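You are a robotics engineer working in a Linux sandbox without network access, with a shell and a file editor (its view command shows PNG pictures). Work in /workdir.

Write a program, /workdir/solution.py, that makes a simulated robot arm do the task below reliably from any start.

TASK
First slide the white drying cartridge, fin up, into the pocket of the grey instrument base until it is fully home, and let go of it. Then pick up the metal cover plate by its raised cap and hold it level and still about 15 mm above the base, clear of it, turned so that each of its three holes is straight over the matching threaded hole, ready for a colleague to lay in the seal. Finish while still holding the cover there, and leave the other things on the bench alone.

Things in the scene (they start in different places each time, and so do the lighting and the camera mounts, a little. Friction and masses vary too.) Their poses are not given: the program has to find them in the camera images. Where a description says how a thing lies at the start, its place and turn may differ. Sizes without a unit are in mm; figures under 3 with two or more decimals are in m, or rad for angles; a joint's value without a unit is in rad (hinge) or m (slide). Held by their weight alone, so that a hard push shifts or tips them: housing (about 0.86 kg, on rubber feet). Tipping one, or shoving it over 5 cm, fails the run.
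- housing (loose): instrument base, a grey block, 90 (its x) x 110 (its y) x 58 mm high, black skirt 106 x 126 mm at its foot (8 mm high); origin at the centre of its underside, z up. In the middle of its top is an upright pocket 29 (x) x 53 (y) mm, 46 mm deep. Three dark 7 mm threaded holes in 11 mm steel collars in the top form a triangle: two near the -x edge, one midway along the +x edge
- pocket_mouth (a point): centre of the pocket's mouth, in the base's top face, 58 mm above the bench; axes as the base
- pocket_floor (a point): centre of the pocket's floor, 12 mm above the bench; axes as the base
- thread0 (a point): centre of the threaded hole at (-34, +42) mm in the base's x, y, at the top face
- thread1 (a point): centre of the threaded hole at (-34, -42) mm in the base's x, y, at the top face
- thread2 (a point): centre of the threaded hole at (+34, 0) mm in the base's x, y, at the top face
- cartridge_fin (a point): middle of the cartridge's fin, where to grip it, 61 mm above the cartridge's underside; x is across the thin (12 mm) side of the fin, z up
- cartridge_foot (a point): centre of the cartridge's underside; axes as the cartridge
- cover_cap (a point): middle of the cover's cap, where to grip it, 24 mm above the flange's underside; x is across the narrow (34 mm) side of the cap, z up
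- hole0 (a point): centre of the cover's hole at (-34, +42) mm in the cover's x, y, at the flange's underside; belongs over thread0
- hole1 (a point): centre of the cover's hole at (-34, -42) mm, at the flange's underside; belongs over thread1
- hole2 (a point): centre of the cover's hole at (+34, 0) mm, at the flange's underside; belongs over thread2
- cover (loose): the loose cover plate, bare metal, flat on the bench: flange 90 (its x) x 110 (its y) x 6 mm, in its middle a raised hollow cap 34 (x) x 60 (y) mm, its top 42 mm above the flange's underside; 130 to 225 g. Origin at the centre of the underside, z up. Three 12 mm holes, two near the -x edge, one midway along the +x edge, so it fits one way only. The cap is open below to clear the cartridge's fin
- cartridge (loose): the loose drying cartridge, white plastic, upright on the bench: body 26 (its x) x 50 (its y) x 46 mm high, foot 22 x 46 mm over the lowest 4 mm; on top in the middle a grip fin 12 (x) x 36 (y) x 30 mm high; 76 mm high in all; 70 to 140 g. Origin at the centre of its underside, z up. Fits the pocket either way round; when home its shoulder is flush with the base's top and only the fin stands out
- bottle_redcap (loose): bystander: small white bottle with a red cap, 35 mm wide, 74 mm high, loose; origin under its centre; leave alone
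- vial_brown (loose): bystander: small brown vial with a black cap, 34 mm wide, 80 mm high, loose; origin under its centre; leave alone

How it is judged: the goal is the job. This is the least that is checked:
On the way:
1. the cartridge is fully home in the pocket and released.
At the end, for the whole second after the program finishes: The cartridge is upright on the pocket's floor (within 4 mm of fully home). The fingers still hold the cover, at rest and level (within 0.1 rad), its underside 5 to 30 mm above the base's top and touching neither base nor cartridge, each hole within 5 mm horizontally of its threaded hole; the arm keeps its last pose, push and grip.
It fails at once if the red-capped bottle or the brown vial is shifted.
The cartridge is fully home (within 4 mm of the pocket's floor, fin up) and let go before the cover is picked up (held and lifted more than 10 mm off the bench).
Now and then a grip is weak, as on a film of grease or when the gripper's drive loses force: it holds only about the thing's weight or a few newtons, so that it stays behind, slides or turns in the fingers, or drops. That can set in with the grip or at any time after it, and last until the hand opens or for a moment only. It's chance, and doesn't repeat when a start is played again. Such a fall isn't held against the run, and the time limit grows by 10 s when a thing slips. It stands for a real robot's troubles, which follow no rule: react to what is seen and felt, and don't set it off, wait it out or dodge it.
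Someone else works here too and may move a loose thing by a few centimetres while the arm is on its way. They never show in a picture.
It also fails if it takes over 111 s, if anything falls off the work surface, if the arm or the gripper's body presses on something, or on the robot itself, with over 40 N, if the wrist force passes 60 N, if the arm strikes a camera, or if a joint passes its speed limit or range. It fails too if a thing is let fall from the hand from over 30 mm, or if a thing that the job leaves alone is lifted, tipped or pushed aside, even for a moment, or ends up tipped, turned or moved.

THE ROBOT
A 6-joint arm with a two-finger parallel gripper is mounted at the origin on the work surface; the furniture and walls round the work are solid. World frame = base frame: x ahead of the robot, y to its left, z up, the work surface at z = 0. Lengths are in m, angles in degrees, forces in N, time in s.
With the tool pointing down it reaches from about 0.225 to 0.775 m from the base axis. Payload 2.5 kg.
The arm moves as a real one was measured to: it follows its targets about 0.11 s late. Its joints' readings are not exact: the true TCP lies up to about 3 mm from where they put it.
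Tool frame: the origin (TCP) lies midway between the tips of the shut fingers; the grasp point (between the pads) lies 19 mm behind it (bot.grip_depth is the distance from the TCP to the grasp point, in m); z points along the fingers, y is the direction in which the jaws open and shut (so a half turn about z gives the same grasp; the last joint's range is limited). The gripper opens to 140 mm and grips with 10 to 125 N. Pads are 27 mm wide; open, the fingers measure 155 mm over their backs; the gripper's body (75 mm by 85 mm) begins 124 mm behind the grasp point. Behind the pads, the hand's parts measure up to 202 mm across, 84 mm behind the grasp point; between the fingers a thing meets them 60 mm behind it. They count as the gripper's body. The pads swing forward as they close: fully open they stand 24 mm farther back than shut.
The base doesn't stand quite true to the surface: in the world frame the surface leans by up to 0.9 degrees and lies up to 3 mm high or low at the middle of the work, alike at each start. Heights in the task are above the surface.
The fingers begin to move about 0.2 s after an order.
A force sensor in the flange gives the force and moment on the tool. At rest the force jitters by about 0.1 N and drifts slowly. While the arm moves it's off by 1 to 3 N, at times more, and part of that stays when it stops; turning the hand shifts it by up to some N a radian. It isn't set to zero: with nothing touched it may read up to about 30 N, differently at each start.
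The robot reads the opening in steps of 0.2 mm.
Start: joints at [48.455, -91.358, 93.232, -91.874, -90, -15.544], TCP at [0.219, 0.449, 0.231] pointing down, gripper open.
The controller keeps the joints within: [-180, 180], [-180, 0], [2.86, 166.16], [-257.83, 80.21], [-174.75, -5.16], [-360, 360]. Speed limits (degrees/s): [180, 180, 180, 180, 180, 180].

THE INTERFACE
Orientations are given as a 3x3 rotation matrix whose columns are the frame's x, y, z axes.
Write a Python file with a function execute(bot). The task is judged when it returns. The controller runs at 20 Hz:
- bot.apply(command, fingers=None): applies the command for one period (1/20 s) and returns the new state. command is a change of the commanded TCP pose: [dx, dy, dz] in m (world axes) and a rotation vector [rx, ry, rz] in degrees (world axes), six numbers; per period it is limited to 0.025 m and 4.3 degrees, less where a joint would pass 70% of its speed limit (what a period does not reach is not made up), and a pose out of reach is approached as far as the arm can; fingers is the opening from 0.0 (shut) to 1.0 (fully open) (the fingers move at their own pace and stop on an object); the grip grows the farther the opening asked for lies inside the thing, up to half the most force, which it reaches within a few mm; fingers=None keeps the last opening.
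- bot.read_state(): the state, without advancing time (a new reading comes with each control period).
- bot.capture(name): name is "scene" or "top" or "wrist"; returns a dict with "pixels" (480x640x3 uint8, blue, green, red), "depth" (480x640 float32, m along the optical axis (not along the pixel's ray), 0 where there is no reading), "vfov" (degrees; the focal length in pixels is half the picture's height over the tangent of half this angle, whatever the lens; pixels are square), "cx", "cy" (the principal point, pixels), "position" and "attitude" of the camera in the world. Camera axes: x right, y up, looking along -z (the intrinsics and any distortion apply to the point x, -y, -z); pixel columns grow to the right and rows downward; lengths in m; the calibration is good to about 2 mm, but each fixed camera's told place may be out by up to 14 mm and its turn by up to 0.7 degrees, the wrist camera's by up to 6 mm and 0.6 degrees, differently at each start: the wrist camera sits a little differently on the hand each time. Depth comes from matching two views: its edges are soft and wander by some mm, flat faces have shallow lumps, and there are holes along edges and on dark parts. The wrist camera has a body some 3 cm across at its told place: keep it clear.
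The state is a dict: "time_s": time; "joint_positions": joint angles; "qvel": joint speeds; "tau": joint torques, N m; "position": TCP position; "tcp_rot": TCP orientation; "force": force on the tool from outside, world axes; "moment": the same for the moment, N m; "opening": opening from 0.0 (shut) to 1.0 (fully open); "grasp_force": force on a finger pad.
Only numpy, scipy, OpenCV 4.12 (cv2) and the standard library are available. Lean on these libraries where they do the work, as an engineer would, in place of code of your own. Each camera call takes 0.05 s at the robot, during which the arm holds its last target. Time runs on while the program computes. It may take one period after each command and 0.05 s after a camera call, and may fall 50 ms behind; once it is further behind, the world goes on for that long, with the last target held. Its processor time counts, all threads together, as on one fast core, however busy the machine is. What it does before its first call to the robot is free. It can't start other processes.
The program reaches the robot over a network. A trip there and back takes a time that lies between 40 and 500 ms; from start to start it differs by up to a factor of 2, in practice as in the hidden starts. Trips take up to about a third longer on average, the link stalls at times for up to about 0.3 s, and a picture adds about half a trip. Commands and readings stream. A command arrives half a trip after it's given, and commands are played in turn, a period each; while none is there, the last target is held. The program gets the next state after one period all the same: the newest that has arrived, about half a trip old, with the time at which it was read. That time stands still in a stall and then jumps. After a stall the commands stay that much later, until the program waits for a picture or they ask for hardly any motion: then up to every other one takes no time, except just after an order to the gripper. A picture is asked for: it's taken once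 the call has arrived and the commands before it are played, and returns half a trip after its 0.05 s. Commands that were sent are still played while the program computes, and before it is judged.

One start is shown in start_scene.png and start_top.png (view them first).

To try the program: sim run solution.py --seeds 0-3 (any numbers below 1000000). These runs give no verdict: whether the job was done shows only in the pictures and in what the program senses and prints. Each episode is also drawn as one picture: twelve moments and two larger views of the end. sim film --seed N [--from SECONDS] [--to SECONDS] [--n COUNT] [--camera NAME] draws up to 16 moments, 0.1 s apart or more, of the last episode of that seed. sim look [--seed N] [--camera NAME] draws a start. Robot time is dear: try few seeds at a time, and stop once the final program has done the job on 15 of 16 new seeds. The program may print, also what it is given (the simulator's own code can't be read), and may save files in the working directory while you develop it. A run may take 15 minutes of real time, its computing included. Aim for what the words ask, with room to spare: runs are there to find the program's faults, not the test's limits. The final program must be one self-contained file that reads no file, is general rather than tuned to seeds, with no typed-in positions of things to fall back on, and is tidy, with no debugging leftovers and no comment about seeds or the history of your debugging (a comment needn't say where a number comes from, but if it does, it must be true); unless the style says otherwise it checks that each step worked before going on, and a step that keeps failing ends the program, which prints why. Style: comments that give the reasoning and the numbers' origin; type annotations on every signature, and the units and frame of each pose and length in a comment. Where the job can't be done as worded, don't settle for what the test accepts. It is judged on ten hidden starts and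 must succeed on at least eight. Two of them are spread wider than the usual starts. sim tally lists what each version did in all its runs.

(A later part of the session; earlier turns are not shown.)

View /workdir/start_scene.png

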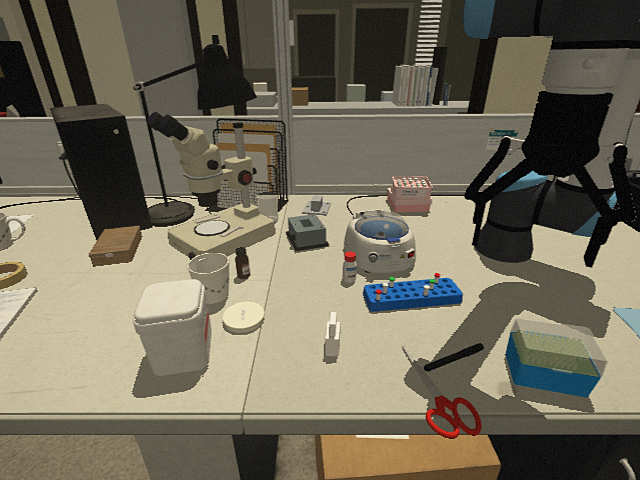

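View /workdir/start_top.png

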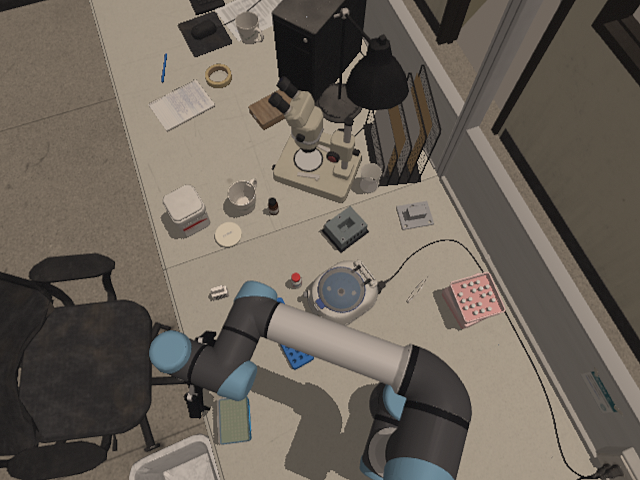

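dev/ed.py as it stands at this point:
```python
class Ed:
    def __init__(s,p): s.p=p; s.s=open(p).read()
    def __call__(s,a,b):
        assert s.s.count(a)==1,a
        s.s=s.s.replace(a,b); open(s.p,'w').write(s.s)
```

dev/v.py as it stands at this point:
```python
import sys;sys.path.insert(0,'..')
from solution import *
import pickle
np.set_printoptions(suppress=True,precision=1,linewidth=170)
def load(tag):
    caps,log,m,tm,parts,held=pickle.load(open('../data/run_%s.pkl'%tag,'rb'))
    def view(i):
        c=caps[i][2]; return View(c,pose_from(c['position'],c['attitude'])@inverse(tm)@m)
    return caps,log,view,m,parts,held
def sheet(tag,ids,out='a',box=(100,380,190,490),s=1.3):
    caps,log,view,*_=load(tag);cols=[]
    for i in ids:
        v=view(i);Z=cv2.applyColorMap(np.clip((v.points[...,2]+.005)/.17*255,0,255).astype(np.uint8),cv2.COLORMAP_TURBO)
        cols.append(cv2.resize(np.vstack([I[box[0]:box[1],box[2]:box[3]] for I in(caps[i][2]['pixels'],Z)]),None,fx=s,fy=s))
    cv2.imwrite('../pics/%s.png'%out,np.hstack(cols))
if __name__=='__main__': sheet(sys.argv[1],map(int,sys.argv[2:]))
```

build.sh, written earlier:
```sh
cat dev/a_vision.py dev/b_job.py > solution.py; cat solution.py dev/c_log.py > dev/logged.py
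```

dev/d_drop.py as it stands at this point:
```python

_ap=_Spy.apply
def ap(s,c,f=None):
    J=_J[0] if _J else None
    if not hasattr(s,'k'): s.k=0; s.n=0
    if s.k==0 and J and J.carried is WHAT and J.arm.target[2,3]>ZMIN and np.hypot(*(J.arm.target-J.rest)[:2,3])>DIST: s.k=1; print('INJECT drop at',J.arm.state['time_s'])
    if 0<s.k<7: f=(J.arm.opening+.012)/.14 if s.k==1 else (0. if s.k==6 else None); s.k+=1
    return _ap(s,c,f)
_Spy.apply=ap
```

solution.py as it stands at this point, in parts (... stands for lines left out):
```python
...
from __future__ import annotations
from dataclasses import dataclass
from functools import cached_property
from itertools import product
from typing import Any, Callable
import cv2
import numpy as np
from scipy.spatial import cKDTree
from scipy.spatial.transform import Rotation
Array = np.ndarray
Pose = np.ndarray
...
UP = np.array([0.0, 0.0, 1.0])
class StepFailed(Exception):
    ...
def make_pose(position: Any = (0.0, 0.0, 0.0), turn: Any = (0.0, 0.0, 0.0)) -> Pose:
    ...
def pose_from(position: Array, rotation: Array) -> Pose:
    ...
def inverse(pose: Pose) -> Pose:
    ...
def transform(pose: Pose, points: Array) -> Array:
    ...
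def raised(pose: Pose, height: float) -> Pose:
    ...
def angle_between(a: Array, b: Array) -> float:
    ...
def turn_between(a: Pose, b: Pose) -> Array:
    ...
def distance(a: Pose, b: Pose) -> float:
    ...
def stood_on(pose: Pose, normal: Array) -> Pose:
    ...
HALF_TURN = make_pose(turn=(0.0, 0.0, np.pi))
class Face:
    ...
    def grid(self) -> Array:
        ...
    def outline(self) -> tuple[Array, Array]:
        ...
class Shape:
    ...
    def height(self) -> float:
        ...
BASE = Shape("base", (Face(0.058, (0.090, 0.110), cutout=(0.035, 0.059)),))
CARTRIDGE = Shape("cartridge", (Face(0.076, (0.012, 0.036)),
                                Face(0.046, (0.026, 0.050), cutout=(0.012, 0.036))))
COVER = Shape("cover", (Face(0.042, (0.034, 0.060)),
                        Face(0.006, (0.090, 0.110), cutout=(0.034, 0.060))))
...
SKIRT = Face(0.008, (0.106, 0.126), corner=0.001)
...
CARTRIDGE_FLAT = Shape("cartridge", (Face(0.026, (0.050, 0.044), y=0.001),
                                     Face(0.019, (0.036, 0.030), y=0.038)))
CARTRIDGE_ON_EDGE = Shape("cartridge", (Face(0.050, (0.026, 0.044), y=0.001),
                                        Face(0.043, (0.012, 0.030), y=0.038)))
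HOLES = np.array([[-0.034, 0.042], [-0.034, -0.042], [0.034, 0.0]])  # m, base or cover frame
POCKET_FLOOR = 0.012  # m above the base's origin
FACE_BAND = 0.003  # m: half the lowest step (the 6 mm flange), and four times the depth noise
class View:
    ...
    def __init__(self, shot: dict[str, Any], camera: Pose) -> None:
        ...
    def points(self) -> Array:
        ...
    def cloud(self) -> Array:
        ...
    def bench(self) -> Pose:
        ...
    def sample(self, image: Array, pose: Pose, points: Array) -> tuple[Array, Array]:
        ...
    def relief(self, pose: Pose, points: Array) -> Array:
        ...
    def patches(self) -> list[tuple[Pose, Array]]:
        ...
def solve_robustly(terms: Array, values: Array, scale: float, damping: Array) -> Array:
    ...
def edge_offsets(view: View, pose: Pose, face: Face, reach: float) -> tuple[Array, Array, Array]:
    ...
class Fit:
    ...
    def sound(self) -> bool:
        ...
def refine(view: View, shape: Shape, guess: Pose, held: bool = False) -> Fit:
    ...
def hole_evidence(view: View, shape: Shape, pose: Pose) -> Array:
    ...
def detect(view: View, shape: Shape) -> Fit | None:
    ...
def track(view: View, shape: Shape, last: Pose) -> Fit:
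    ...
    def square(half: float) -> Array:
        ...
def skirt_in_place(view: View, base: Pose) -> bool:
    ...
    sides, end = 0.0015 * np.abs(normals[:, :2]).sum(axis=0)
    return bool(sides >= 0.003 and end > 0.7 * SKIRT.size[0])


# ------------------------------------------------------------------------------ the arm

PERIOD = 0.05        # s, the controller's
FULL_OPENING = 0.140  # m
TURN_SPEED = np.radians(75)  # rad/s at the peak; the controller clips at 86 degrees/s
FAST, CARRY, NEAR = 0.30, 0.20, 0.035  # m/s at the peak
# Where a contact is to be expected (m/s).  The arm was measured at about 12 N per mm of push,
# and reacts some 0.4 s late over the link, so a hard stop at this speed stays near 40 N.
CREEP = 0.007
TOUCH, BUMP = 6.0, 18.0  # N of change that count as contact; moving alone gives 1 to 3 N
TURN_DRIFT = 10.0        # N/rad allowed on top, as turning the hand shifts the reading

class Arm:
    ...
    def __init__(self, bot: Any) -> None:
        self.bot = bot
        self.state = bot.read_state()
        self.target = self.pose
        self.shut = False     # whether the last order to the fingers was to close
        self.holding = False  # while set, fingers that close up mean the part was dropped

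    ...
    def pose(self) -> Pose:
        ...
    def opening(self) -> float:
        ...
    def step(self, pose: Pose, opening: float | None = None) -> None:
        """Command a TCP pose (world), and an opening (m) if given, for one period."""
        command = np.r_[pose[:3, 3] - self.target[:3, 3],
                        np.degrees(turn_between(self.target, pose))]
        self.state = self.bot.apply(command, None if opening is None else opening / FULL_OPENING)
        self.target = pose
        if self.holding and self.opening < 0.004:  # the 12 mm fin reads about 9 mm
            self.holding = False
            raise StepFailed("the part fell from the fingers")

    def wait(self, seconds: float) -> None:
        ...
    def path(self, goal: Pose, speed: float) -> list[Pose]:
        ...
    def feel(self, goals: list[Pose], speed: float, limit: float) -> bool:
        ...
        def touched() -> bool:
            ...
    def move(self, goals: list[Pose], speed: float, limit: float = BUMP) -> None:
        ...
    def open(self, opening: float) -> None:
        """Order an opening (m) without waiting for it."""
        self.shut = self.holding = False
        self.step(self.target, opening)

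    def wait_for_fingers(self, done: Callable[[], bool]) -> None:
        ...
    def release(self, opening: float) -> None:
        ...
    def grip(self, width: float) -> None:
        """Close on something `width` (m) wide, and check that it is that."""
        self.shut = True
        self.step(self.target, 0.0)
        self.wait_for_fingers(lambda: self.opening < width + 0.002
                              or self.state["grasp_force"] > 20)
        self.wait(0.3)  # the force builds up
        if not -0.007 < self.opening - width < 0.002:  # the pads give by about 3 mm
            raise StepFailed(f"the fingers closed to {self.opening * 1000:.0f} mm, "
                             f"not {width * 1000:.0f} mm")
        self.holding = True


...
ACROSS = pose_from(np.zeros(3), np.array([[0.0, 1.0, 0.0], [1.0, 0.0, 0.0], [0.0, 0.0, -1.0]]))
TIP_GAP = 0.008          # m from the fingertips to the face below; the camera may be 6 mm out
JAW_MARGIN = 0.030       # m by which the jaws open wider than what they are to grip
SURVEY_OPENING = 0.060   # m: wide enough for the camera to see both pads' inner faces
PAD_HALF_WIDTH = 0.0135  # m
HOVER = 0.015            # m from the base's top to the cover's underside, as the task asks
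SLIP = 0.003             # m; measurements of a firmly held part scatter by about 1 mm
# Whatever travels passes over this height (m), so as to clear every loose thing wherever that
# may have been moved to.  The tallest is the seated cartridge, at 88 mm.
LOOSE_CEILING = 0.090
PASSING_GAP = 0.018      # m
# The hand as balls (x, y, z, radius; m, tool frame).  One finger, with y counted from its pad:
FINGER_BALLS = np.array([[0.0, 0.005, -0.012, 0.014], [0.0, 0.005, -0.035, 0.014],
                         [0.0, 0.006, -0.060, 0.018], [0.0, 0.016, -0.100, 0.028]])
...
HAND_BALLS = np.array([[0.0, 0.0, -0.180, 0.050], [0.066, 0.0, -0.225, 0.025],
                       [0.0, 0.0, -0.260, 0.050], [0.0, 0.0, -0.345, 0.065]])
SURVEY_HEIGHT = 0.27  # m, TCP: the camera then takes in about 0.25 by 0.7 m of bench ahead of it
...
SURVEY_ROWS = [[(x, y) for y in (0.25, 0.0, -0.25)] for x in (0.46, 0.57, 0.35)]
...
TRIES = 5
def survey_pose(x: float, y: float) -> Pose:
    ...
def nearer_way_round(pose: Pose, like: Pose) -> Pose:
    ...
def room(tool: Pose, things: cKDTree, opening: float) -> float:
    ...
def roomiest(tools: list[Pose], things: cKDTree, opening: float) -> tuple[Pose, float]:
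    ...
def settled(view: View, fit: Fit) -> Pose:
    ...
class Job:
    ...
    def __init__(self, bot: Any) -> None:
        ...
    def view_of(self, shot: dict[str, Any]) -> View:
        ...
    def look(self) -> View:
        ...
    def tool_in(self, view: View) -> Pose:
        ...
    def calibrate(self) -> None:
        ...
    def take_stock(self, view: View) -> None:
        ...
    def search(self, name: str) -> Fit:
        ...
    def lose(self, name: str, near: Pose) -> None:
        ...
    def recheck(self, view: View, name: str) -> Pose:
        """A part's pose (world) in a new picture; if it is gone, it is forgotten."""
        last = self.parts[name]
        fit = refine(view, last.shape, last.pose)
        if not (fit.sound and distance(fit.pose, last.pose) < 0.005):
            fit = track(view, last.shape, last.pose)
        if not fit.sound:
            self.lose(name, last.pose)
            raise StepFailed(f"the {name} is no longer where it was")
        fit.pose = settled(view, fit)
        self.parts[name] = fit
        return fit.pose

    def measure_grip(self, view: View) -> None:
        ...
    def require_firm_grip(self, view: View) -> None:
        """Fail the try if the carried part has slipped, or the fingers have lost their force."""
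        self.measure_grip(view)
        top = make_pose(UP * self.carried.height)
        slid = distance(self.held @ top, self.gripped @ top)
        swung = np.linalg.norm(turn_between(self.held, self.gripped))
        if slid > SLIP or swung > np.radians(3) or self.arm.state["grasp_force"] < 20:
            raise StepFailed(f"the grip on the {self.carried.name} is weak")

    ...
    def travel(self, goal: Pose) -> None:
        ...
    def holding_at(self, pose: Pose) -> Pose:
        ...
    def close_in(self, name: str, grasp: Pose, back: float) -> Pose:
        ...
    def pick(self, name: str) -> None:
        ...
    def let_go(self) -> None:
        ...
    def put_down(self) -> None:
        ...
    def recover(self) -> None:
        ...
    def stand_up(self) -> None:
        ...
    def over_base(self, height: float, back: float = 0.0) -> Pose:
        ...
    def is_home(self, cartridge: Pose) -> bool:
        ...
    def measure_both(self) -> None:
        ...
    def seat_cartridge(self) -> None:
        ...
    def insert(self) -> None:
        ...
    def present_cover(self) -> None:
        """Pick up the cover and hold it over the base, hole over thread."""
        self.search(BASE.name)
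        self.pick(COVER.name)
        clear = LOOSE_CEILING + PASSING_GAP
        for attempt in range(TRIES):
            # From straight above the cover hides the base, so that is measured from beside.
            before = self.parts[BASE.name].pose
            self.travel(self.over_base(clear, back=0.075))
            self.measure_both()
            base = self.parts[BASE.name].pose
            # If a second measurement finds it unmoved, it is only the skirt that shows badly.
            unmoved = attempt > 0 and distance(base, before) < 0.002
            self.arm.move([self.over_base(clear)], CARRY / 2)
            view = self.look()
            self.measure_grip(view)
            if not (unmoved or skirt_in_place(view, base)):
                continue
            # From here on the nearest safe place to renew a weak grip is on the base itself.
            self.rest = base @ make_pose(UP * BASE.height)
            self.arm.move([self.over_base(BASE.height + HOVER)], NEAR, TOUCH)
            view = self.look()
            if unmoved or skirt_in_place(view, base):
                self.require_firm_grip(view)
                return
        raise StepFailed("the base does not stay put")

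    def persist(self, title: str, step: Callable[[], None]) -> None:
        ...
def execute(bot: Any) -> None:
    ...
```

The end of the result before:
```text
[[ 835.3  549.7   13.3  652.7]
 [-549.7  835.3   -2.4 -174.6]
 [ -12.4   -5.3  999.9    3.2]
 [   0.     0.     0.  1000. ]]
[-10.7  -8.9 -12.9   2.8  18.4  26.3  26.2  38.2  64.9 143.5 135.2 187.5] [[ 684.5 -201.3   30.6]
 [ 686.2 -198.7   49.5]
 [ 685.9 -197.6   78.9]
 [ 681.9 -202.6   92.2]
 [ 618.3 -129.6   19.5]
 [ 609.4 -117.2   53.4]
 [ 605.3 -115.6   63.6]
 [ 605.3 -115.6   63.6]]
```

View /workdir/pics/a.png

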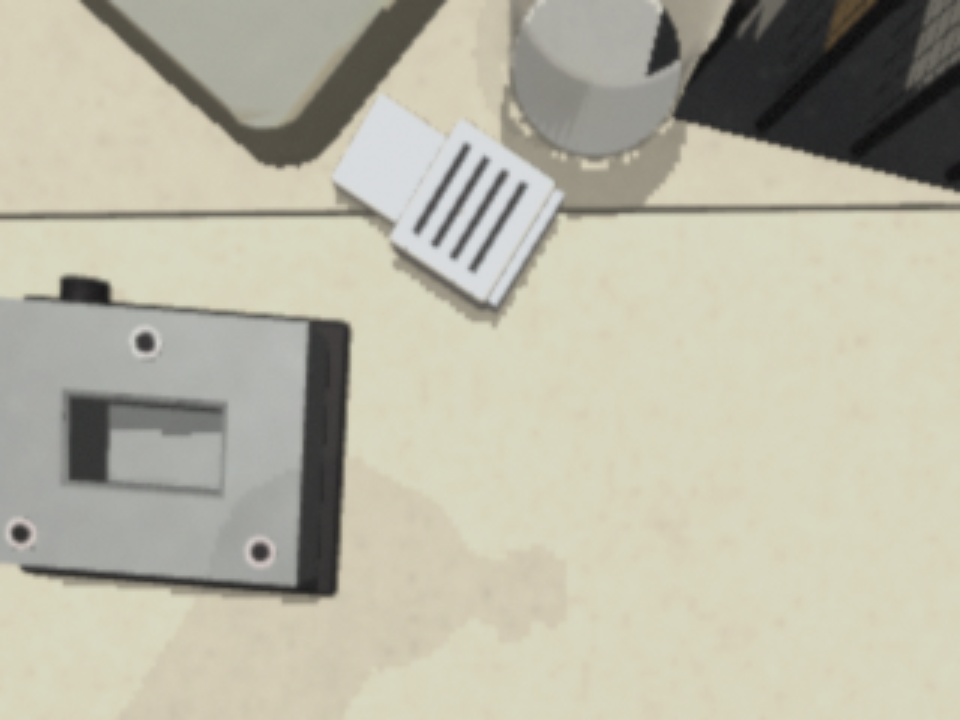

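```bash
cd /workdir; PYTHONPATH=dev python3 - <<'E'
from ed import Ed
r=Ed('dev/b_job.py')
r('''self.arm.state["grasp_force"] < 20:''','''self.arm.state["grasp_force"] < FIRM:''')
r('''# Whatever travels''','''FIRM = 40.0              # N on a pad; a sound grip reads 63 to 65
# Whatever travels''')
E
sh build.sh; (cat dev/logged.py; echo "WHAT=COVER;ZMIN=.1;DIST=.06"; cat dev/d_drop.py) > dev/drop2.py
(cat dev/logged.py; cat <<'E'
_ap=_Spy.apply
def ap(s,c,f=None):
    J=_J[0] if _J else None
    if not hasattr(s,'k'): s.k=0
    r=_ap(s,c,f)
    if s.k==0 and J and J.carried is COVER and J.rest[2,3]>.04: s.k=1
    if s.k==1:
        r=dict(r,grasp_force=10.)
        if J.carried is None: s.k=2
    return r
_Spy.apply=ap
E
) > dev/weak.py
(cat dev/logged.py; sed 's/J.arm.target\[2,3\]>ZMIN and np.hypot(\*(J.arm.target-J.rest)\[:2,3\])>DIST/J.rest[2,3]>.04/; 1i WHAT=COVER' dev/d_drop.py) > dev/drop3.py
f(){ grep -v -e ' held ' -e 'mount' | tail -n +1; }
sim run dev/drop2.py --seeds 8 | f; sim run dev/weak.py --seeds 9 | f;  sim run dev/drop3.py --seeds 10 | f
```

```text
seed 8: ran (63.41 s, 0.64 s of it while the program computed)
  peaks (forces smoothed over 0.04 s; joint_speed as a share of its limit): {'wrist_N': 13.17, 'joint_speed': 0.52}; upsets: ['cartridge was moved 16 mm at 8.1 s']
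  printed:
    tag 316
    3.0 s: calibrating the wrist camera: done
      8.7 #4 cartridge [ 504.5 -228.8    2.3] [ -0.   -0.8 179.8] 0.82 0.00 0.042
      9.8 #5 cartridge [ 504.7 -228.7    2.2] [ -0.   -0.8 179.5] 0.86 0.00 0.042
      17.8 #8 base [570.1   1.3   2.7] [ 0.2  0.7 11.7] 0.87 0.00 0.126
      19.6 #9 base [570.2   1.4   2.8] [ 0.2  0.7 11.5] 0.71 0.00 0.084
      29.8 feel v=0.004 peak 14.1 touched=True short 1.3
      29.8 #10 base [570.3   1.8   2.8] [ 0.2  0.7 11.7] 0.65 0.00 0.098
      31.9 #11 base [570.2   1.6   2.8] [ 0.2  0.7 11.5] 0.71 0.00 0.132
      31.9 #11 cartridge [569.6   1.5  14.7] [  -0.2   -0.7 -169.3] 0.85 0.00 0.036
    31.9 s: seating the cartridge: done
      34.7 #12 cover [512.8 320.2   4.4] [ 0.   0.7 -8.4] 0.80 0.02 0.221
    INJECT drop at 42.1083
    43.0 s: holding the cover over the base: the part fell from the fingers
      46.0 feel v=0.300 peak 12.5 touched=False short 0.0
      49.4 #16 cover [540.9 191.7   3.5] [ 0.   0.7 -4.2] 0.80 0.02 0.217
      57.7 #19 base [570.4   1.    2.6] [ 0.2  0.7 11.8] 0.65 0.00 0.084
      skirt True 10 68 [-0.2  0.6]
      skirt True 10 69 [-0.1  0.6]
    61.5 s: holding the cover over the base: done
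seed 8 drawn, picture: /workdir/pics/film_22_8.png
1 run
seed 9: ran (65.01 s, 0.35 s of it while the program computed)
  peaks (forces smoothed over 0.04 s; joint_speed as a share of its limit): {'wrist_N': 24.17, 'joint_speed': 0.41}; upsets: ['cartridge was moved 22 mm at 8.1 s']
  printed:
    tag 4792
    2.5 s: calibrating the wrist camera: done
      8.9 #5 cartridge [ 502.5 -344.2    3.1] [  0.3  -0.8 153. ] 0.79 0.00 0.041
      10.0 #6 cartridge [ 502.1 -344.4    3.1] [  0.3  -0.8 153.5] 0.85 0.00 0.042
      17.8 #9 base [590.9 -28.9   3.7] [ 0.2  0.7 11.5] 0.86 0.01 0.124
      19.4 #10 base [591.2 -28.4   3.7] [ 0.2  0.7 11.6] 0.71 0.00 0.084
      29.1 feel v=0.004 peak 12.4 touched=True short 1.1
      29.1 #11 base [591.3 -28.2   3.6] [ 0.2  0.7 11.8] 0.64 0.00 0.096
      31.1 #12 base [591.4 -28.2   3.7] [ 0.2  0.7 12.1] 0.72 0.00 0.131
      31.1 #12 cartridge [591.4 -28.2  15.6] [  -0.2   -0.7 -168.7] 0.86 0.00 0.041
    31.1 s: seating the cartridge: done
      34.0 #13 cover [492.8 363.6   6. ] [ 0.5  0.4 47.5] 0.80 0.02 0.219
      44.1 #16 base [590.9 -29.3   3.5] [ 0.2  0.7 11.7] 0.66 0.00 0.084
      skirt True 9 69 [0.6 1. ]
      skirt True 9 69 [0.8 0.6]
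    47.5 s: holding the cover over the base: the grip on the cover is weak
      51.3 feel v=0.007 peak 27.8 touched=True short 3.1
      53.5 #19 cover [591.6 -29.2  61.6] [ 0.2  0.7 11.6] 0.80 0.02 0.225
      59.6 #22 base [590.9 -29.4   3.5] [ 0.2  0.7 11.9] 0.66 0.00 0.084
      skirt True 9 69 [1.7 1. ]
      skirt True 9 69 [1.  0.9]
    63.2 s: holding the cover over the base: done
seed 9 drawn, picture: /workdir/pics/film_23_9.png
1 run
seed 10: stopped at 48.52 s: the force at the wrist passed 60 N (48.52 s, 0.21 s of it while the program computed)
  peaks (forces smoothed over 0.04 s; joint_speed as a share of its limit): {'wrist_N': 61.07, 'joint_speed': 0.46}
  printed:
    tag 3373
    2.9 s: calibrating the wrist camera: done
      8.9 #4 cartridge [415.8 370.3   1.6] [ -0.   -0.7 171.5] 0.86 0.00 0.042
      20.0 #7 base [ 530.2 -117.7   -1.4] [ -0.1   0.8 -13.8] 0.86 0.01 0.120
      21.9 #8 base [ 530.5 -117.7   -1.3] [ -0.1   0.8 -13.8] 0.70 0.00 0.084
      32.2 feel v=0.004 peak 18.4 touched=True short 1.3
      32.2 #9 base [ 530.8 -117.5   -1.3] [ -0.1   0.8 -13.7] 0.63 0.00 0.099
      34.5 #10 base [ 530.5 -117.4   -1.3] [ -0.1   0.8 -13.8] 0.71 0.00 0.134
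      34.5 #10 cartridge [ 530.4 -117.2   10.5] [  0.1  -0.8 165.6] 0.85 0.00 0.036
    34.5 s: seating the cartridge: done
      36.9 #11 cover [ 503.3 -276.9   -2.1] [ 0.2  0.8 17. ] 0.78 0.02 0.221
      44.8 #14 base [ 529.7 -118.1   -1.5] [ -0.1   0.8 -13.2] 0.66 0.00 0.084
      skirt True 8 69 [1.  0.9]
    INJECT drop at 46.7833
    48.3 s: holding the cover over the base: the part fell from the fingers
seed 10 drawn, picture: /workdir/pics/film_24_10.png
1 run
```

```bash
cd /workdir; PYTHONPATH=dev python3 - <<'E'
from ed import Ed
r=Ed('dev/b_job.py')
r('''        self.shut = False     # whether the last order to the fingers was to close
        self.holding = False  # while set, fingers that close up mean the part was dropped
''','''        self.shut = False   # whether the last order to the fingers was to close
        self.holding = 0.0  # m: the width of what is in the fingers, 0 if nothing is
''')
r('''        if self.holding and self.opening < 0.004:  # the 12 mm fin reads about 9 mm
            self.holding = False
''','''        if self.holding and self.opening < self.holding - PAD_GIVE:
            self.holding = 0.0
''')
r("        self.shut = self.holding = False\n","        self.shut, self.holding = False, 0.0\n")
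r("        if not -0.007 < self.opening - width < 0.002:  # the pads give by about 3 mm\n","        if not -PAD_GIVE < self.opening - width < 0.002:\n")
r("        self.holding = True\n","        self.holding = width\n")
r('''FULL_OPENING = 0.140  # m
''','''FULL_OPENING = 0.140  # m
PAD_GIVE = 0.006     # m at most that a gripped thing reads too thin; about 3 mm was measured
''')
r('''            self.arm.move([self.over_base(BASE.height + HOVER)], NEAR, TOUCH)
''','''            # Below this, if it slid or fell, the cover or the fingers could meet a hard stop.
            self.arm.move([self.over_base(LOOSE_CEILING + 0.003)], NEAR, TOUCH)
            self.arm.move([self.over_base(BASE.height + HOVER)], CREEP, TOUCH)
''')
E
sh build.sh; (cat dev/logged.py; sed 's/J.arm.target\[2,3\]>ZMIN and np.hypot(\*(J.arm.target-J.rest)\[:2,3\])>DIST/J.rest[2,3]>.04/; 1i WHAT=COVER' dev/d_drop.py) > dev/drop3.py
(cat dev/logged.py; sed 's/J.arm.target\[2,3\]>ZMIN and np.hypot(\*(J.arm.target-J.rest)\[:2,3\])>DIST/J.arm.target[2,3]<.108 and np.hypot(*(J.arm.target-J.rest)[:2,3])>.1/; 1i WHAT=CARTRIDGE' dev/d_drop.py) > dev/drop4.py
f(){ grep -v -e ' held ' -e 'mount' | tail -n +1; }
sim run dev/drop3.py --seeds 10 | f; sim run dev/drop4.py --seeds 11 | f
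```

```text
seed 10: stopped at 111.01 s: out of time (111.01 s, 0.53 s of it while the program computed)
  peaks (forces smoothed over 0.04 s; joint_speed as a share of its limit): {'wrist_N': 38.25, 'joint_speed': 0.46}
  printed:
    Traceback (most recent call last):
      File "/workdir/dev/drop3.py", line 1027, in execute
        try: _exec(s)
             ~~~~~^^^
      File "/workdir/dev/drop3.py", line 985, in execute
        job.persist("holding the cover over the base", job.present_cover)
        ~~~~~~~~~~~^^^^^^^^^^^^^^^^^^^^^^^^^^^^^^^^^^^^^^^^^^^^^^^^^^^^^^
      File "/workdir/dev/drop3.py", line 970, in persist
        self.recover()
        ~~~~~~~~~~~~^^
      File "/workdir/dev/drop3.py", line 823, in recover
        self.put_down()
        ~~~~~~~~~~~~~^^
      File "/workdir/dev/drop3.py", line 816, in put_down
        self.arm.feel([raised(down, -0.003)], CREEP, TOUCH)
        ~~~~~~~~~~~~~^^^^^^^^^^^^^^^^^^^^^^^^^^^^^^^^^^^^^^
      File "/workdir/dev/drop3.py", line 1017, in fe
        n=len(s.bot.log);f0=s.state['force']; r=_fe(s,g,sp,l)
                                                ~~~^^^^^^^^^^
      File "/workdir/dev/drop3.py", line 482, in feel
        self.step(pose)
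        ~~~~~~~~~^^^^^^
      File "/workdir/dev/drop3.py", line 439, in step
        self.state = self.bot.apply(command, None if opening is None else opening / FULL_OPENING)
                     ~~~~~~~~~~~~~~^^^^^^^^^^^^^^^^^^^^^^^^^^^^^^^^^^^^^^^^^^^^^^^^^^^^^^^^^^^^^^
      File "/workdir/dev/drop3.py", line 1037, in ap
        return _ap(s,c,f)
      File "/workdir/dev/drop3.py", line 997, in apply
        r=s.b.apply(c,f); s.log.append((np.array(c),f,r)); return r
    Over: ended
    
    During handling of the above exception, another exception occurred:
    
    Traceback (most recent call last):
      File "/workdir/dev/drop3.py", line 1028, in execute
    OSError: [Errno 27] File too large
    tag 3373
    2.9 s: calibrating the wrist camera: done
      8.9 #4 cartridge [415.7 370.5   1.7] [ -0.   -0.7 171.2] 0.86 0.00 0.042
      20.0 #7 base [ 530.2 -118.2   -1.4] [ -0.1   0.8 -13.5] 0.85 0.01 0.108
      21.8 #8 base [ 530.4 -117.6   -1.3] [ -0.1   0.8 -14. ] 0.70 0.00 0.084
      32.1 feel v=0.004 peak 16.9 touched=True short 1.2
      32.1 #9 base [ 530.8 -117.5   -1.4] [ -0.1   0.8 -13.8] 0.63 0.00 0.099
      34.5 #10 base [ 530.8 -117.4   -1.3] [ -0.1   0.8 -13.7] 0.71 0.00 0.132
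      34.5 #10 cartridge [ 530.1 -117.2   10.6] [  0.1  -0.8 165.6] 0.85 0.00 0.036
    34.5 s: seating the cartridge: done
      36.9 #11 cover [ 503.4 -276.8   -2.1] [ 0.2  0.8 17. ] 0.78 0.02 0.219
      44.8 #14 base [ 529.8 -118.    -1.4] [ -0.1   0.8 -13.4] 0.66 0.00 0.084
      skirt True 9 69 [0.8 0.7]
    INJECT drop at 46.7083
    48.0 s: holding the cover over the base: the part fell from the fingers
      54.0 #17 cover [ 530.5 -117.6   56.7] [ -0.1   0.8 -14.8] 0.79 0.02 0.219
    61.6 s: holding the cover over the base: the base is no longer where it was
      68.7 feel v=0.007 peak 41.6 touched=True short 3.0
      75.9 #22 cover [ 530.6 -117.5   56.7] [ -0.2   0.8 -14.7] 0.79 0.02 0.219
    83.5 s: holding the cover over the base: the base is no longer where it was
      90.5 feel v=0.007 peak 39.1 touched=True short 3.0
      97.8 #27 cover [ 530.5 -117.2   56.7] [ -0.1   0.8 -14.5] 0.79 0.02 0.217
    105.5 s: holding the cover over the base: the base is no longer where it was
seed 10 drawn, picture: /workdir/pics/film_25_10.png
1 run
seed 11: ran (48.57 s, 0.38 s of it while the program computed)
  peaks (forces smoothed over 0.04 s; joint_speed as a share of its limit): {'wrist_N': 6.02, 'joint_speed': 0.44}
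  printed:
    tag 7363
    2.9 s: calibrating the wrist camera: done
      8.5 #4 cartridge [ 623.5 -253.7   -3.4] [ 0.3  0.4 21.2] 0.81 0.00 0.041
      17.1 #7 base [528.6 -49.3  -1.3] [ -0.1   0.6 -18.4] 0.87 0.00 0.124
      18.9 #8 base [528.3 -49.7  -1.2] [ -0.1   0.6 -18.7] 0.70 0.00 0.084
    INJECT drop at 21.1
    22.0 s: seating the cartridge: the part fell from the fingers
    25.5 s: seating the cartridge: done
      29.0 #10 cover [507.7 263.9  -0. ] [ -0.1   0.7 -23.9] 0.79 0.02 0.217
      39.6 #13 base [527.7 -49.3  -1.4] [ -0.2   0.8 -18.7] 0.66 0.00 0.084
      skirt True 9 69 [0.6 1.1]
      skirt True 10 69 [0.3 1. ]
    46.6 s: holding the cover over the base: done
seed 11 drawn, picture: /workdir/pics/film_26_11.png
1 run
```

```bash
cd /workdir; PYTHONPATH=dev python3 - <<'E'
from ed import Ed
r=Ed('dev/a_vision.py')
r('''        if transform(inverse(view.bench), frame[:3, 3])[2] < top.z - 0.008:
            continue  # too low to be this part's top
''','''        # The others may lie on the base, but the base is on the bench.  That tells it from a
        # cover lying on it, whose flange has the same outline and holes, 6 mm higher.
        underside = transform(inverse(view.bench), frame[:3, 3])[2] - top.z
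        if underside < -0.008 or (shape is BASE and underside > 0.003):
            continue
''')
r=Ed('dev/b_job.py')
r('''    def open(self, opening''','''    def lower_to(self, goal: Pose, beyond: float) -> None:
        """Creep down until something is touched, which is expected at the TCP pose `goal`
        (world), going at most `beyond` (m) further."""
        if not self.feel([raised(goal, 0.002)], CREEP, TOUCH):
            self.feel([raised(goal, -beyond)], CREEP / 2, TOUCH / 2)

    def open(self, opening''')
r("        self.arm.feel([raised(down, -0.003)], CREEP, TOUCH)\n","        self.arm.lower_to(down, beyond=0.004)\n")
r('''            if not self.arm.feel([self.over_base(POCKET_FLOOR + 0.002)], CREEP, TOUCH):
                self.arm.feel([self.over_base(POCKET_FLOOR - 0.001)], CREEP / 2, TOUCH / 2)
''','''            self.arm.lower_to(self.over_base(POCKET_FLOOR), beyond=0.001)
''')
r('''    def travel(self, goal: Pose) -> None:
        """Take the TCP to `goal` (world): up, across above all that is in the way, and down."""
''','''    def travel(self, goal: Pose, stay_up: bool = False) -> None:
        """Take the TCP to `goal` (world): up, across above all that is in the way, and down,
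        unless it is to `stay_up` because the goal is not known to be free."""
''')
r('''        corners = [raised(end, height - end[2, 3]) for end in (start, goal) if end[2, 3] < height]
''','''        if stay_up:
            goal = raised(goal, max(height - goal[2, 3], 0.0))
        corners = [raised(end, height - end[2, 3]) for end in (start, goal)
                   if end[2, 3] < height - 0.004]
''')
r("            self.travel(self.over_base(clear, back=0.075))\n","            self.rest = self.first_seen[COVER.name].pose\n            self.travel(self.over_base(clear, back=0.075), stay_up=True)\n")
r("            self.arm.move([self.over_base(clear)], CARRY / 2)\n","            self.travel(self.over_base(clear))\n")
r=Ed('dev/c_log.py')
r("_pk.dump((s.caps,","_pk.dump((s.caps[:27],")
E
sh build.sh; cd dev; cat > t2.py <<'E'
from v import *
import time
rng=np.random.default_rng(0)
for tag,items in ((316,((4,CARTRIDGE),(8,BASE),(9,BASE),(12,COVER),(19,BASE))),(4792,((5,CARTRIDGE),(9,BASE),(10,BASE),(13,COVER),(16,BASE))),(2662,((3,CARTRIDGE),(6,BASE),(13,COVER),(16,BASE)))):
  caps,log,view,m,parts,held=load(tag)
  for i,sh in items:
    v=view(i); tool=v.camera@inverse(m)
    if sh is BASE: g=parts['base']
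    else: g=tool@inverse(make_pose(UP*(sh.height+.012))@ACROSS)
    ref=track(v,sh,g); res=[];t=time.time()
    for k in range(40):
      a=rng.uniform(0,6.3);d=rng.uniform(.004,.05)
      last=ref.pose@make_pose((d*np.cos(a),d*np.sin(a),0),UP*rng.uniform(-.35,.35))
      f=refine(v,sh,last)
      if not(f.sound and distance(f.pose,last)<.005): f=track(v,sh,last)
      res.append((f.sound,distance(f.pose,ref.pose)*1e3,np.degrees(np.linalg.norm(turn_between(f.pose,ref.pose)))))
    r=np.array(res);ok=r[:,0]>0
    print(tag,i,sh.name,ref.sound,ok.sum(),r[ok,1:].max(0),'%.0f ms'%((time.time()-t)*25))
E
python3 t2.py
```

```text
316 4 cartridge True 40 [0. 0.] 13 ms
316 8 base True 40 [0. 0.] 40 ms
316 9 base True 40 [0. 0.] 41 ms
316 12 cover True 40 [0. 0.] 25 ms
316 19 base True 40 [30.7  0.4] 29 ms
4792 5 cartridge True 40 [0. 0.] 19 ms
4792 9 base True 40 [0. 0.] 42 ms
4792 10 base True 40 [0. 0.] 47 ms
4792 13 cover True 40 [0. 0.] 24 ms
4792 16 base True 40 [0. 0.] 43 ms
2662 3 cartridge True 40 [0. 0.] 20 ms
2662 6 base True 40 [0. 0.] 42 ms
2662 13 cover True 40 [0. 0.] 30 ms
2662 16 base True 40 [28.6  0.1] 34 ms
```

```bash
cd /workdir; PYTHONPATH=dev python3 - <<'E'
from ed import Ed
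r=Ed('dev/b_job.py')
r('''        fit = refine(view, last.shape, last.pose)
        if not (fit.sound and distance(fit.pose, last.pose) < 0.005):
            fit = track(view, last.shape, last.pose)
''','''        fit = track(view, last.shape, last.pose)
''')
r=Ed('dev/t2.py')
r('''      f=refine(v,sh,last)
      if not(f.sound and distance(f.pose,last)<.005): f=track(v,sh,last)
''','''      f=track(v,sh,last)
''')
r("(19,BASE))","(19,BASE),(10,BASE),(11,BASE))")
r("range(40)","range(80)")
E
sh build.sh; cd dev; python3 t2.py; cd ..; (cat dev/logged.py; sed 's/J.arm.target\[2,3\]>ZMIN and np.hypot(\*(J.arm.target-J.rest)\[:2,3\])>DIST/J.rest[2,3]>.04/; 1i WHAT=COVER' dev/d_drop.py) > dev/drop3.py
sim run dev/drop3.py --seeds 10 | grep -v ' held '; sed -n '/^class Job/,$p' solution.py
```

```text
316 4 cartridge True 80 [0. 0.] 26 ms
316 8 base True 80 [0. 0.] 52 ms
316 9 base True 80 [0. 0.] 57 ms
316 12 cover True 80 [0. 0.] 29 ms
316 19 base True 80 [0. 0.] 50 ms
316 10 base True 80 [0. 0.] 51 ms
316 11 base True 80 [0. 0.] 51 ms
4792 5 cartridge True 80 [0. 0.] 16 ms
4792 9 base True 80 [0. 0.] 52 ms
4792 10 base True 80 [0. 0.] 53 ms
4792 13 cover True 80 [0. 0.] 30 ms
4792 16 base True 80 [0. 0.] 51 ms
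2662 3 cartridge True 80 [0. 0.] 18 ms
2662 6 base True 80 [0. 0.] 59 ms
2662 13 cover True 80 [0. 0.] 39 ms
2662 16 base True 80 [0. 0.] 56 ms
seed 10: ran (93.56 s, 0.97 s of it while the program computed)
  peaks (forces smoothed over 0.04 s; joint_speed as a share of its limit): {'wrist_N': 15.21, 'joint_speed': 0.46}
  printed:
    tag 3373
      mount corr [3.  2.8 0. ] [-0.1  0.  -0. ]
    2.9 s: calibrating the wrist camera: done
      8.9 #4 cartridge [415.7 370.5   1.7] [ -0.   -0.7 171.1] 0.86 0.00 0.042
    14.0 s: seating the cartridge: the grip on the cartridge is weak
      17.7 feel v=0.004 peak 3.4 touched=True short 3.7
      20.2 #7 cartridge [415.7 370.5   1.7] [ -0.   -0.7 171.4] 0.84 0.00 0.042
    25.2 s: seating the cartridge: the grip on the cartridge is weak
      31.8 #10 cartridge [415.6 370.6   1.6] [ -0.   -0.7 171.3] 0.85 0.00 0.042
      42.9 #13 base [ 530.2 -118.    -1.4] [ -0.1   0.8 -13.9] 0.85 0.01 0.114
      44.8 #14 base [ 530.7 -117.4   -1.3] [ -0.1   0.8 -13.8] 0.71 0.00 0.084
      55.2 feel v=0.004 peak 16.5 touched=True short 1.2
      55.2 #15 base [ 530.8 -117.5   -1.3] [ -0.1   0.8 -13.8] 0.63 0.00 0.099
      57.6 #16 base [ 530.6 -117.4   -1.3] [ -0.1   0.8 -13.6] 0.71 0.00 0.132
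      57.6 #16 cartridge [ 530.7 -117.    10.5] [  0.1  -0.8 166.5] 0.85 0.00 0.037
    57.6 s: seating the cartridge: done
      60.0 #17 cover [ 503.3 -276.8   -2. ] [ 0.2  0.8 16.9] 0.78 0.02 0.217
      67.9 #20 base [ 529.9 -118.1   -1.4] [ -0.1   0.8 -13.3] 0.66 0.00 0.084
      skirt True 10 69 [1.  0.7]
    INJECT drop at 69.6917
    71.0 s: holding the cover over the base: the part fell from the fingers
      77.3 #23 cover [ 530.1 -117.7   56.7] [ -0.1   0.8 -13.8] 0.78 0.02 0.221
      84.7 #26 base [ 529.7 -118.4   -1.5] [ -0.1   0.8 -12.9] 0.67 0.00 0.084
      skirt True 9 69 [1.1 1.2]
      skirt True 10 69 [1.1 1.1]
    91.5 s: holding the cover over the base: done
seed 10 drawn, picture: /workdir/pics/film_27_10.png
1 run
class Job:
    """The task's steps, and what is known about the bench."""

    def __init__(self, bot: Any) -> None:
        self.bot = bot
        self.arm = Arm(bot)
        self.parts: dict[str, Fit] = {}       # by name, where each part was last seen lying
        self.first_seen: dict[str, Fit] = {}  # by name, where each part lay at first
        self.lost_near: dict[str, Pose] = {}  # by name, world: where a part went missing
        self.surveyed: list[Pose] = []        # world: TCP poses searched from since then
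        self.clutter = np.empty((0, 3))       # m, world: what the surveys saw on the bench
        self.carried: Shape | None = None
        self.held = np.eye(4)     # the carried part's pose in the tool frame, as last measured
        self.gripped = np.eye(4)  # the same, as measured when the fingers had just closed
        self.rest = np.eye(4)     # world: where to put it down if the grip gives way

        # The overhead picture is some cm out, but shows the tall things that the wrist camera
        # passes too close to see.  The arm itself, from its base to its hand, is cut out.
        shot = bot.capture("top")
        cloud = View(shot, pose_from(shot["position"], shot["attitude"])).cloud
        arm_line = np.linspace(0, 1, 20)[:, None] * self.arm.target[:2, 3]
        off_arm = cKDTree(arm_line).query(cloud[:, :2])[0] > 0.22
        self.tall_things = cKDTree(cloud[off_arm & (cloud[:, 2] > LOOSE_CEILING + 0.02)])

        # The wrist camera's pose in the tool frame, as told and as corrected.
        self.first_shot = bot.capture("wrist")
        self.told_mount = inverse(self.arm.target) @ pose_from(self.first_shot["position"],
                                                               self.first_shot["attitude"])
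        self.mount = self.told_mount

    # -------------------------------------------------------------------------- looking

    def view_of(self, shot: dict[str, Any]) -> View:
        """A wrist picture, placed with the corrected camera mount."""
        told = pose_from(shot["position"], shot["attitude"])
        return View(shot, told @ inverse(self.told_mount) @ self.mount)

    def look(self) -> View:
        """Take a wrist picture."""
        return self.view_of(self.bot.capture("wrist"))

    def tool_in(self, view: View) -> Pose:
        """The TCP's pose (world) when a wrist picture was taken."""
        return view.camera @ inverse(self.mount)

    def calibrate(self) -> None:
        """Correct the wrist camera's lean by the bench, and its place by the finger pads."""
        self.arm.open(SURVEY_OPENING)
        self.travel(survey_pose(*SURVEY_ROWS[0][0]))
        shot = self.bot.capture("wrist")
        # A leaning camera makes the bench seem to lean differently at two turns of the hand.
        views = [self.view_of(self.first_shot), self.view_of(shot)]
        slopes = [np.cross(self.tool_in(v)[:3, :2].T, v.bench[:3, 2]).T for v in views]
        lean = np.linalg.lstsq(slopes[0] - slopes[1],
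                               views[1].bench[:3, 2] - views[0].bench[:3, 2], rcond=None)[0]
        if np.linalg.norm(lean) < np.radians(1.0):  # it is told to within 0.6 degrees
            self.mount = pose_from(self.mount[:3, 3],
                                   make_pose(turn=(*lean, 0.0))[:3, :3] @ self.mount[:3, :3])
        # The pads' inner faces lie evenly about y = 0, and their near sides at half their width.
        view = self.view_of(shot)
        points = transform(inverse(self.tool_in(view)), view.points[shot["depth"] > 0])
        pads = points[(np.abs(points - (0.0, 0.0, -0.022)) < (0.030, 0.050, 0.008)).all(axis=1)]
        left, right = pads[pads[:, 1] > 0, 1], pads[pads[:, 1] < 0, 1]
        if min(len(left), len(right)) < 30:
            raise StepFailed("the wrist camera does not show both fingers")
        error = (np.percentile(pads[:, 0], 90) - PAD_HALF_WIDTH,
                 (np.percentile(left, 5) + np.percentile(right, 95)) / 2, 0.0)
        self.mount = make_pose(-np.array(error)) @ self.mount
        self.take_stock(self.view_of(shot))

    def take_stock(self, view: View) -> None:
        """Note the parts and the clutter in a picture taken from the survey height."""
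        fallen = [CARTRIDGE_FLAT, CARTRIDGE_ON_EDGE] if CARTRIDGE.name in self.lost_near else []
        self.surveyed.append(self.tool_in(view))
        for shape in (*fallen, CARTRIDGE, BASE, COVER):
            if fit := detect(view, shape):
                self.parts[shape.name] = Fit(shape, settled(view, fit))
                self.first_seen.setdefault(shape.name, self.parts[shape.name])
        heights = view.cloud[:, 2]
        below_hand = heights < SURVEY_HEIGHT - 0.08
        self.clutter = np.vstack([self.clutter, view.cloud[below_hand & (heights > 0.015)]])

    def search(self, name: str) -> Fit:
        """Where a part was last seen; if that is not known, survey the bench for it."""
        stations = []
        if name in self.lost_near:
            x, y = self.lost_near[name][:2, 3]
            stations += [survey_pose(x - back, y) for back in (0.09, 0.18, 0.0)]
        for row in SURVEY_ROWS:
            poses = [survey_pose(x, y) for x, y in row]
            stations += sorted(poses, key=lambda pose: distance(pose, self.arm.target))
        for station in stations:
            if (name not in self.parts and room(station, self.tall_things, SURVEY_OPENING) > 0.04
                    and all(distance(station, done) > 0.02 for done in self.surveyed)):
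                self.travel(station)
                self.take_stock(self.look())
        if name not in self.parts:
            self.surveyed.clear()
            raise StepFailed(f"the {name} is nowhere to be seen")
        return self.parts[name]

    def lose(self, name: str, near: Pose) -> None:
        """Forget where a part is, except that it should be near this pose (world)."""
        self.parts.pop(name, None)
        self.lost_near[name] = near
        self.surveyed.clear()

    def recheck(self, view: View, name: str) -> Pose:
        """A part's pose (world) in a new picture; if it is gone, it is forgotten."""
        last = self.parts[name]
        fit = track(view, last.shape, last.pose)
        if not fit.sound:
            self.lose(name, last.pose)
            raise StepFailed(f"the {name} is no longer where it was")
        fit.pose = settled(view, fit)
        self.parts[name] = fit
        return fit.pose

    def measure_grip(self, view: View) -> None:
        """Update the carried part's pose in the hand; it may have slid down or swung."""
        tool = self.tool_in(view)
        pads = make_pose(-UP * self.bot.grip_depth)
        for degrees in (0, 12, -12, 25, -25):
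            for slide in (0.0, 0.010, 0.020):
                slip = pads @ make_pose(UP * slide, (0.0, np.radians(degrees), 0.0)) @ inverse(pads)
                fit = refine(view, self.carried, tool @ slip @ self.held, held=True)
                if fit.sound:
                    self.held = inverse(tool) @ fit.pose
                    return
        raise StepFailed(f"the {self.carried.name} is not in the fingers as it should be")

    def require_firm_grip(self, view: View) -> None:
        """Fail the try if the carried part has slipped, or the fingers have lost their force."""
        self.measure_grip(view)
        top = make_pose(UP * self.carried.height)
        slid = distance(self.held @ top, self.gripped @ top)
        swung = np.linalg.norm(turn_between(self.held, self.gripped))
        if slid > SLIP or swung > np.radians(3) or self.arm.state["grasp_force"] < FIRM:
            raise StepFailed(f"the grip on the {self.carried.name} is weak")

    # -------------------------------------------------------------------------- handling

    def travel(self, goal: Pose, stay_up: bool = False) -> None:
        """Take the TCP to `goal` (world): up, across above all that is in the way, and down,
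        unless it is to `stay_up` because the goal is not known to be free."""
        start = self.arm.target
        radius, hang = 0.05, 0.0  # m: the footprint of the fingers, and the load's reach below
        if self.carried:
            radius = max(radius, np.hypot(*self.carried.faces[-1].size) / 2 + 0.012)
            hang = goal[2, 3] - (goal @ self.held)[2, 3]
        line = cKDTree(np.linspace(start[:2, 3], goal[:2, 3], 40))
        under = line.query(self.clutter[:, :2], distance_upper_bound=radius)[0] < radius
        height = self.clutter[under, 2].max(initial=LOOSE_CEILING) + PASSING_GAP + hang
        if stay_up:
            goal = raised(goal, max(height - goal[2, 3], 0.0))
        corners = [raised(end, height - end[2, 3]) for end in (start, goal)
                   if end[2, 3] < height - 0.004]
        if (np.hypot(*(start - goal)[:2, 3]) < 0.004
                and np.linalg.norm(turn_between(start, goal)) < np.radians(5)):
            corners = []  # straight up or down
        self.arm.move([*corners, goal], CARRY if self.carried else FAST)

    def holding_at(self, pose: Pose) -> Pose:
        """The TCP pose (world) that puts the carried part at `pose` (world)."""
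        return pose @ inverse(self.held)

    def close_in(self, name: str, grasp: Pose, back: float) -> Pose:
        """Bring the fingers round a part, to the TCP pose `grasp` (in the part's frame).

        They stop `back` (m) short of that, just clear of the part, for a last look, in case it
        has been moved meanwhile.  Returns the part's pose (world).
        """
        standoff = grasp @ make_pose(-UP * back)
        self.travel(self.parts[name].pose @ standoff)
        for _ in range(TRIES):
            pose = self.recheck(self.look(), name)
            moved = distance(pose @ standoff, self.arm.target)
            self.arm.move([pose @ standoff], CARRY / 2)
            if moved < 0.005:
                self.arm.move([pose @ grasp], NEAR, TOUCH)
                return pose
        raise StepFailed(f"the {name} does not stay put")

    def pick(self, name: str) -> None:
        """Grip a part by its fin or cap, lift it a little and check that it came along."""
        fit = self.search(name)
        top, shoulder = fit.shape.faces
        opening = top.size[0] + JAW_MARGIN
        tool = nearer_way_round(fit.pose @ make_pose(UP * (shoulder.z + TIP_GAP)) @ ACROSS,
                                self.arm.target)
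        tool, gap = roomiest([tool, tool @ HALF_TURN], self.tall_things, opening)
        if gap < -0.035:  # more than the overhead picture can be out
            raise StepFailed(f"there is no room or no reach to grip the {name}")
        grasp = inverse(fit.pose) @ tool
        self.arm.open(opening)
        pose = self.close_in(name, grasp, back=top.z - grasp[2, 3] + 0.012)
        self.arm.grip(top.size[0])
        self.carried, self.rest, self.held = fit.shape, pose, inverse(grasp)
        self.measure_grip(self.look())
        self.gripped = self.held
        self.arm.move([self.arm.target @ make_pose(-UP * 0.012)], NEAR)
        self.require_firm_grip(self.look())

    def let_go(self) -> None:
        """Open the hand, and draw it back along its fingers until they are off the part."""
        self.carried = None
        self.arm.release(self.arm.opening + JAW_MARGIN)
        self.arm.move([self.arm.target @ make_pose(-UP * 0.045)], CARRY / 2)

    def put_down(self) -> None:
        """Set the carried part down at its resting place, by touch, and let go."""
        down = self.holding_at(self.rest)
        if (distance(self.arm.target, down) > 0.030
                or np.linalg.norm(turn_between(self.arm.target, down)) > np.radians(10)):
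            self.travel(raised(down, 0.025))  # it may slide down by as much as the pads cover
        else:
            self.arm.move([raised(down, self.arm.target[2, 3] - down[2, 3])], NEAR)
        self.arm.lower_to(down, beyond=0.004)
        self.parts[self.carried.name] = Fit(self.carried, self.rest)
        self.let_go()

    def recover(self) -> None:
        """After a failed try, end up with an empty, open hand."""
        if self.carried and self.arm.holding:
            self.put_down()
        elif self.carried:  # it fell, and may lie anywhere near
            self.lose(self.carried.name, self.arm.pose)
            self.carried = None
            self.travel(raised(self.arm.target, 0.045))  # clear of it before the fingers spread
            self.arm.open(SURVEY_OPENING)
        elif self.arm.shut:
            self.let_go()

    def stand_up(self) -> None:
        """Stand a fallen cartridge on its foot, near where it stood at first.

        It is gripped across its body with the hand leaning over the fin.  A quarter turn about
        the jaws' axis then stands it up and leaves the hand leaning the other way.  If there is
        no room to lean where it lies, it is taken from above and only laid down where there is.
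        """
        fit, first = self.parts[CARTRIDGE.name], self.first_seen[CARTRIDGE.name]
        body = fit.shape.faces[0]
        opening = body.size[0] + JAW_MARGIN * 2 / 3
        # The cartridge itself is no obstacle, neither where it lies nor where it stood.
        local = transform(inverse(fit.pose), self.clutter)[:, :2] - (0.0, 0.015)
        others = self.clutter[(np.abs(local) > (body.size[0] / 2 + 0.006, 0.046)).any(axis=1)
                              & (np.hypot(*(self.clutter - first.pose[:3, 3]).T[:2]) > 0.035)]
        things, plan = cKDTree(np.vstack([others, self.tall_things.data])), cKDTree(others[:, :2])
        shifts = sorted(product((0.0, -0.04, 0.04), repeat=2), key=np.linalg.norm)
        spots = [first.pose @ make_pose((*shift, 0.0), UP * np.radians(degrees))
                 for shift in shifts for degrees in range(0, 360, 30)]
        spots = [spot for spot in spots if plan.query(spot[:2, 3])[0] > 0.065]

        # TCP poses in the fallen cartridge's frame.  The pads' corners stay 5 mm off the bench.
        tips = make_pose((0.0, -0.003, max(0.015, body.z / 2 - 0.006)))
        leaning = tips @ make_pose(turn=(-np.pi / 4, 0.0, 0.0)) @ ACROSS @ HALF_TURN
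        if room(fit.pose @ leaning, things, opening) > 0.008:
            # The fallen frame in the standing one; on its broad side its x is the cartridge's y.
            fallen = (make_pose(turn=UP * (np.pi / 2 if fit.shape is CARTRIDGE_FLAT else 0.0))
                      @ make_pose((0.0, body.z / 2, 0.023), (np.pi / 2, 0.0, 0.0)))
            grasp, result, lean_there = leaning, CARTRIDGE, fallen @ leaning
            held = inverse(lean_there)
        else:
            upright = nearer_way_round(fit.pose @ tips @ ACROSS, self.arm.target)
            tool, gap = roomiest([upright, upright @ HALF_TURN], things, opening)
            if gap < -0.004:  # the balls are about that much fatter than the fingers
                raise StepFailed("there is no room to grip the fallen cartridge")
            grasp, result, lean_there = inverse(fit.pose) @ tool, fit.shape, leaning
            held = inverse(grasp)
        tools = [spot @ lean_there for spot in spots]
        if not tools or (choice := roomiest(tools, things, opening))[1] < 0.012:
            raise StepFailed("there is no room to stand the cartridge up")

        self.arm.open(opening)
        self.close_in(CARTRIDGE.name, grasp, back=0.050)
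        self.arm.grip(body.size[0])
        self.carried, self.held, self.rest = result, held, choice[0] @ inverse(lean_there)
        self.put_down()

    # -------------------------------------------------------------------------- the steps

    def over_base(self, height: float, back: float = 0.0) -> Pose:
        """The TCP pose (world) that holds the carried part square with the base, its underside
        `height` (m) above the base's origin, drawn `back` (m) away from the camera's side."""
        pose = self.parts[BASE.name].pose @ make_pose(UP * height)
        if self.carried is CARTRIDGE:
            pose = nearer_way_round(pose, self.arm.target @ self.held)
        return self.holding_at(pose) @ make_pose((-back, 0.0, 0.0))

    def is_home(self, cartridge: Pose) -> bool:
        """Whether a cartridge at this pose (world) is within 2 mm of the pocket's floor."""
        fin = transform(inverse(self.parts[BASE.name].pose) @ cartridge, UP * CARTRIDGE.height)
        return bool(np.hypot(*fin[:2]) < 0.008
                    and abs(fin[2] - POCKET_FLOOR - CARTRIDGE.height) < 0.002)

    def measure_both(self) -> None:
        """Measure the carried part and the base in one picture."""
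        view = self.look()
        self.measure_grip(view)
        self.recheck(view, BASE.name)

    def seat_cartridge(self) -> None:
        """Pick up the cartridge, slide it home, let go, and check that it is home."""
        self.search(CARTRIDGE.name)
        self.search(BASE.name)
        while self.parts[CARTRIDGE.name].shape is not CARTRIDGE:
            self.stand_up()
        if not self.is_home(self.parts[CARTRIDGE.name].pose):
            self.pick(CARTRIDGE.name)
            self.insert()
            view = self.look()
            self.recheck(view, BASE.name)
            if not self.is_home(self.recheck(view, CARTRIDGE.name)):
                raise StepFailed("the cartridge is not fully home")

    def insert(self) -> None:
        """Carry the cartridge to the pocket, lower it to the floor and let go."""
        self.travel(self.over_base(LOOSE_CEILING + PASSING_GAP, back=0.030))
        self.measure_both()
        for _ in range(TRIES):
            self.arm.move([self.over_base(BASE.height + 0.010)], CARRY / 3, TOUCH * 2)
            self.measure_both()
            ready = self.over_base(BASE.height + 0.003)
            if np.hypot(*(ready - self.arm.target)[:2, 3]) > 0.002:
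                continue
            self.arm.move([ready], NEAR, TOUCH)
            # Creep all the way: the rim may catch it, and a slip would bring the floor early.
            self.arm.lower_to(self.over_base(POCKET_FLOOR), beyond=0.001)
            self.measure_both()
            if self.is_home(self.arm.target @ self.held):
                self.parts[CARTRIDGE.name] = Fit(CARTRIDGE, self.arm.target @ self.held)
                self.let_go()
                return
            print("The cartridge stopped short of the floor; lining it up again.")
        raise StepFailed("the cartridge does not go into the pocket")

    def present_cover(self) -> None:
        """Pick up the cover and hold it over the base, hole over thread."""
        self.search(BASE.name)
        self.pick(COVER.name)
        clear = LOOSE_CEILING + PASSING_GAP
        for attempt in range(TRIES):
            # From straight above the cover hides the base, so that is measured from beside.
            before = self.parts[BASE.name].pose
            self.rest = self.first_seen[COVER.name].pose
            self.travel(self.over_base(clear, back=0.075), stay_up=True)
            self.measure_both()
            base = self.parts[BASE.name].pose
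            # If a second measurement finds it unmoved, it is only the skirt that shows badly.
            unmoved = attempt > 0 and distance(base, before) < 0.002
            self.travel(self.over_base(clear))
            view = self.look()
            self.measure_grip(view)
            if not (unmoved or skirt_in_place(view, base)):
                continue
            # From here on the nearest safe place to renew a weak grip is on the base itself.
            self.rest = base @ make_pose(UP * BASE.height)
            # Below this, if it slid or fell, the cover or the fingers could meet a hard stop.
            self.arm.move([self.over_base(LOOSE_CEILING + 0.003)], NEAR, TOUCH)
            self.arm.move([self.over_base(BASE.height + HOVER)], CREEP, TOUCH)
            view = self.look()
            if unmoved or skirt_in_place(view, base):
                self.require_firm_grip(view)
                return
        raise StepFailed("the base does not stay put")

    def persist(self, title: str, step: Callable[[], None]) -> None:
        """Do a step, recovering and trying again if it fails."""
        for attempt in range(TRIES):
            try:
                if attempt:
                    self.recover()
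                step()
                print(f"{self.arm.state['time_s']:.1f} s: {title}: done")
                return
            except StepFailed as failure:
                print(f"{self.arm.state['time_s']:.1f} s: {title}: {failure}")
        raise StepFailed(f"{title} failed {TRIES} times")


def execute(bot: Any) -> None:
    """Do the task; if a step keeps failing, stop and say why."""
    job = Job(bot)
    try:
        job.persist("calibrating the wrist camera", job.calibrate)
        job.persist("seating the cartridge", job.seat_cartridge)
        job.persist("holding the cover over the base", job.present_cover)
    except StepFailed as failure:
        print(f"Stopped: {failure}.")
```

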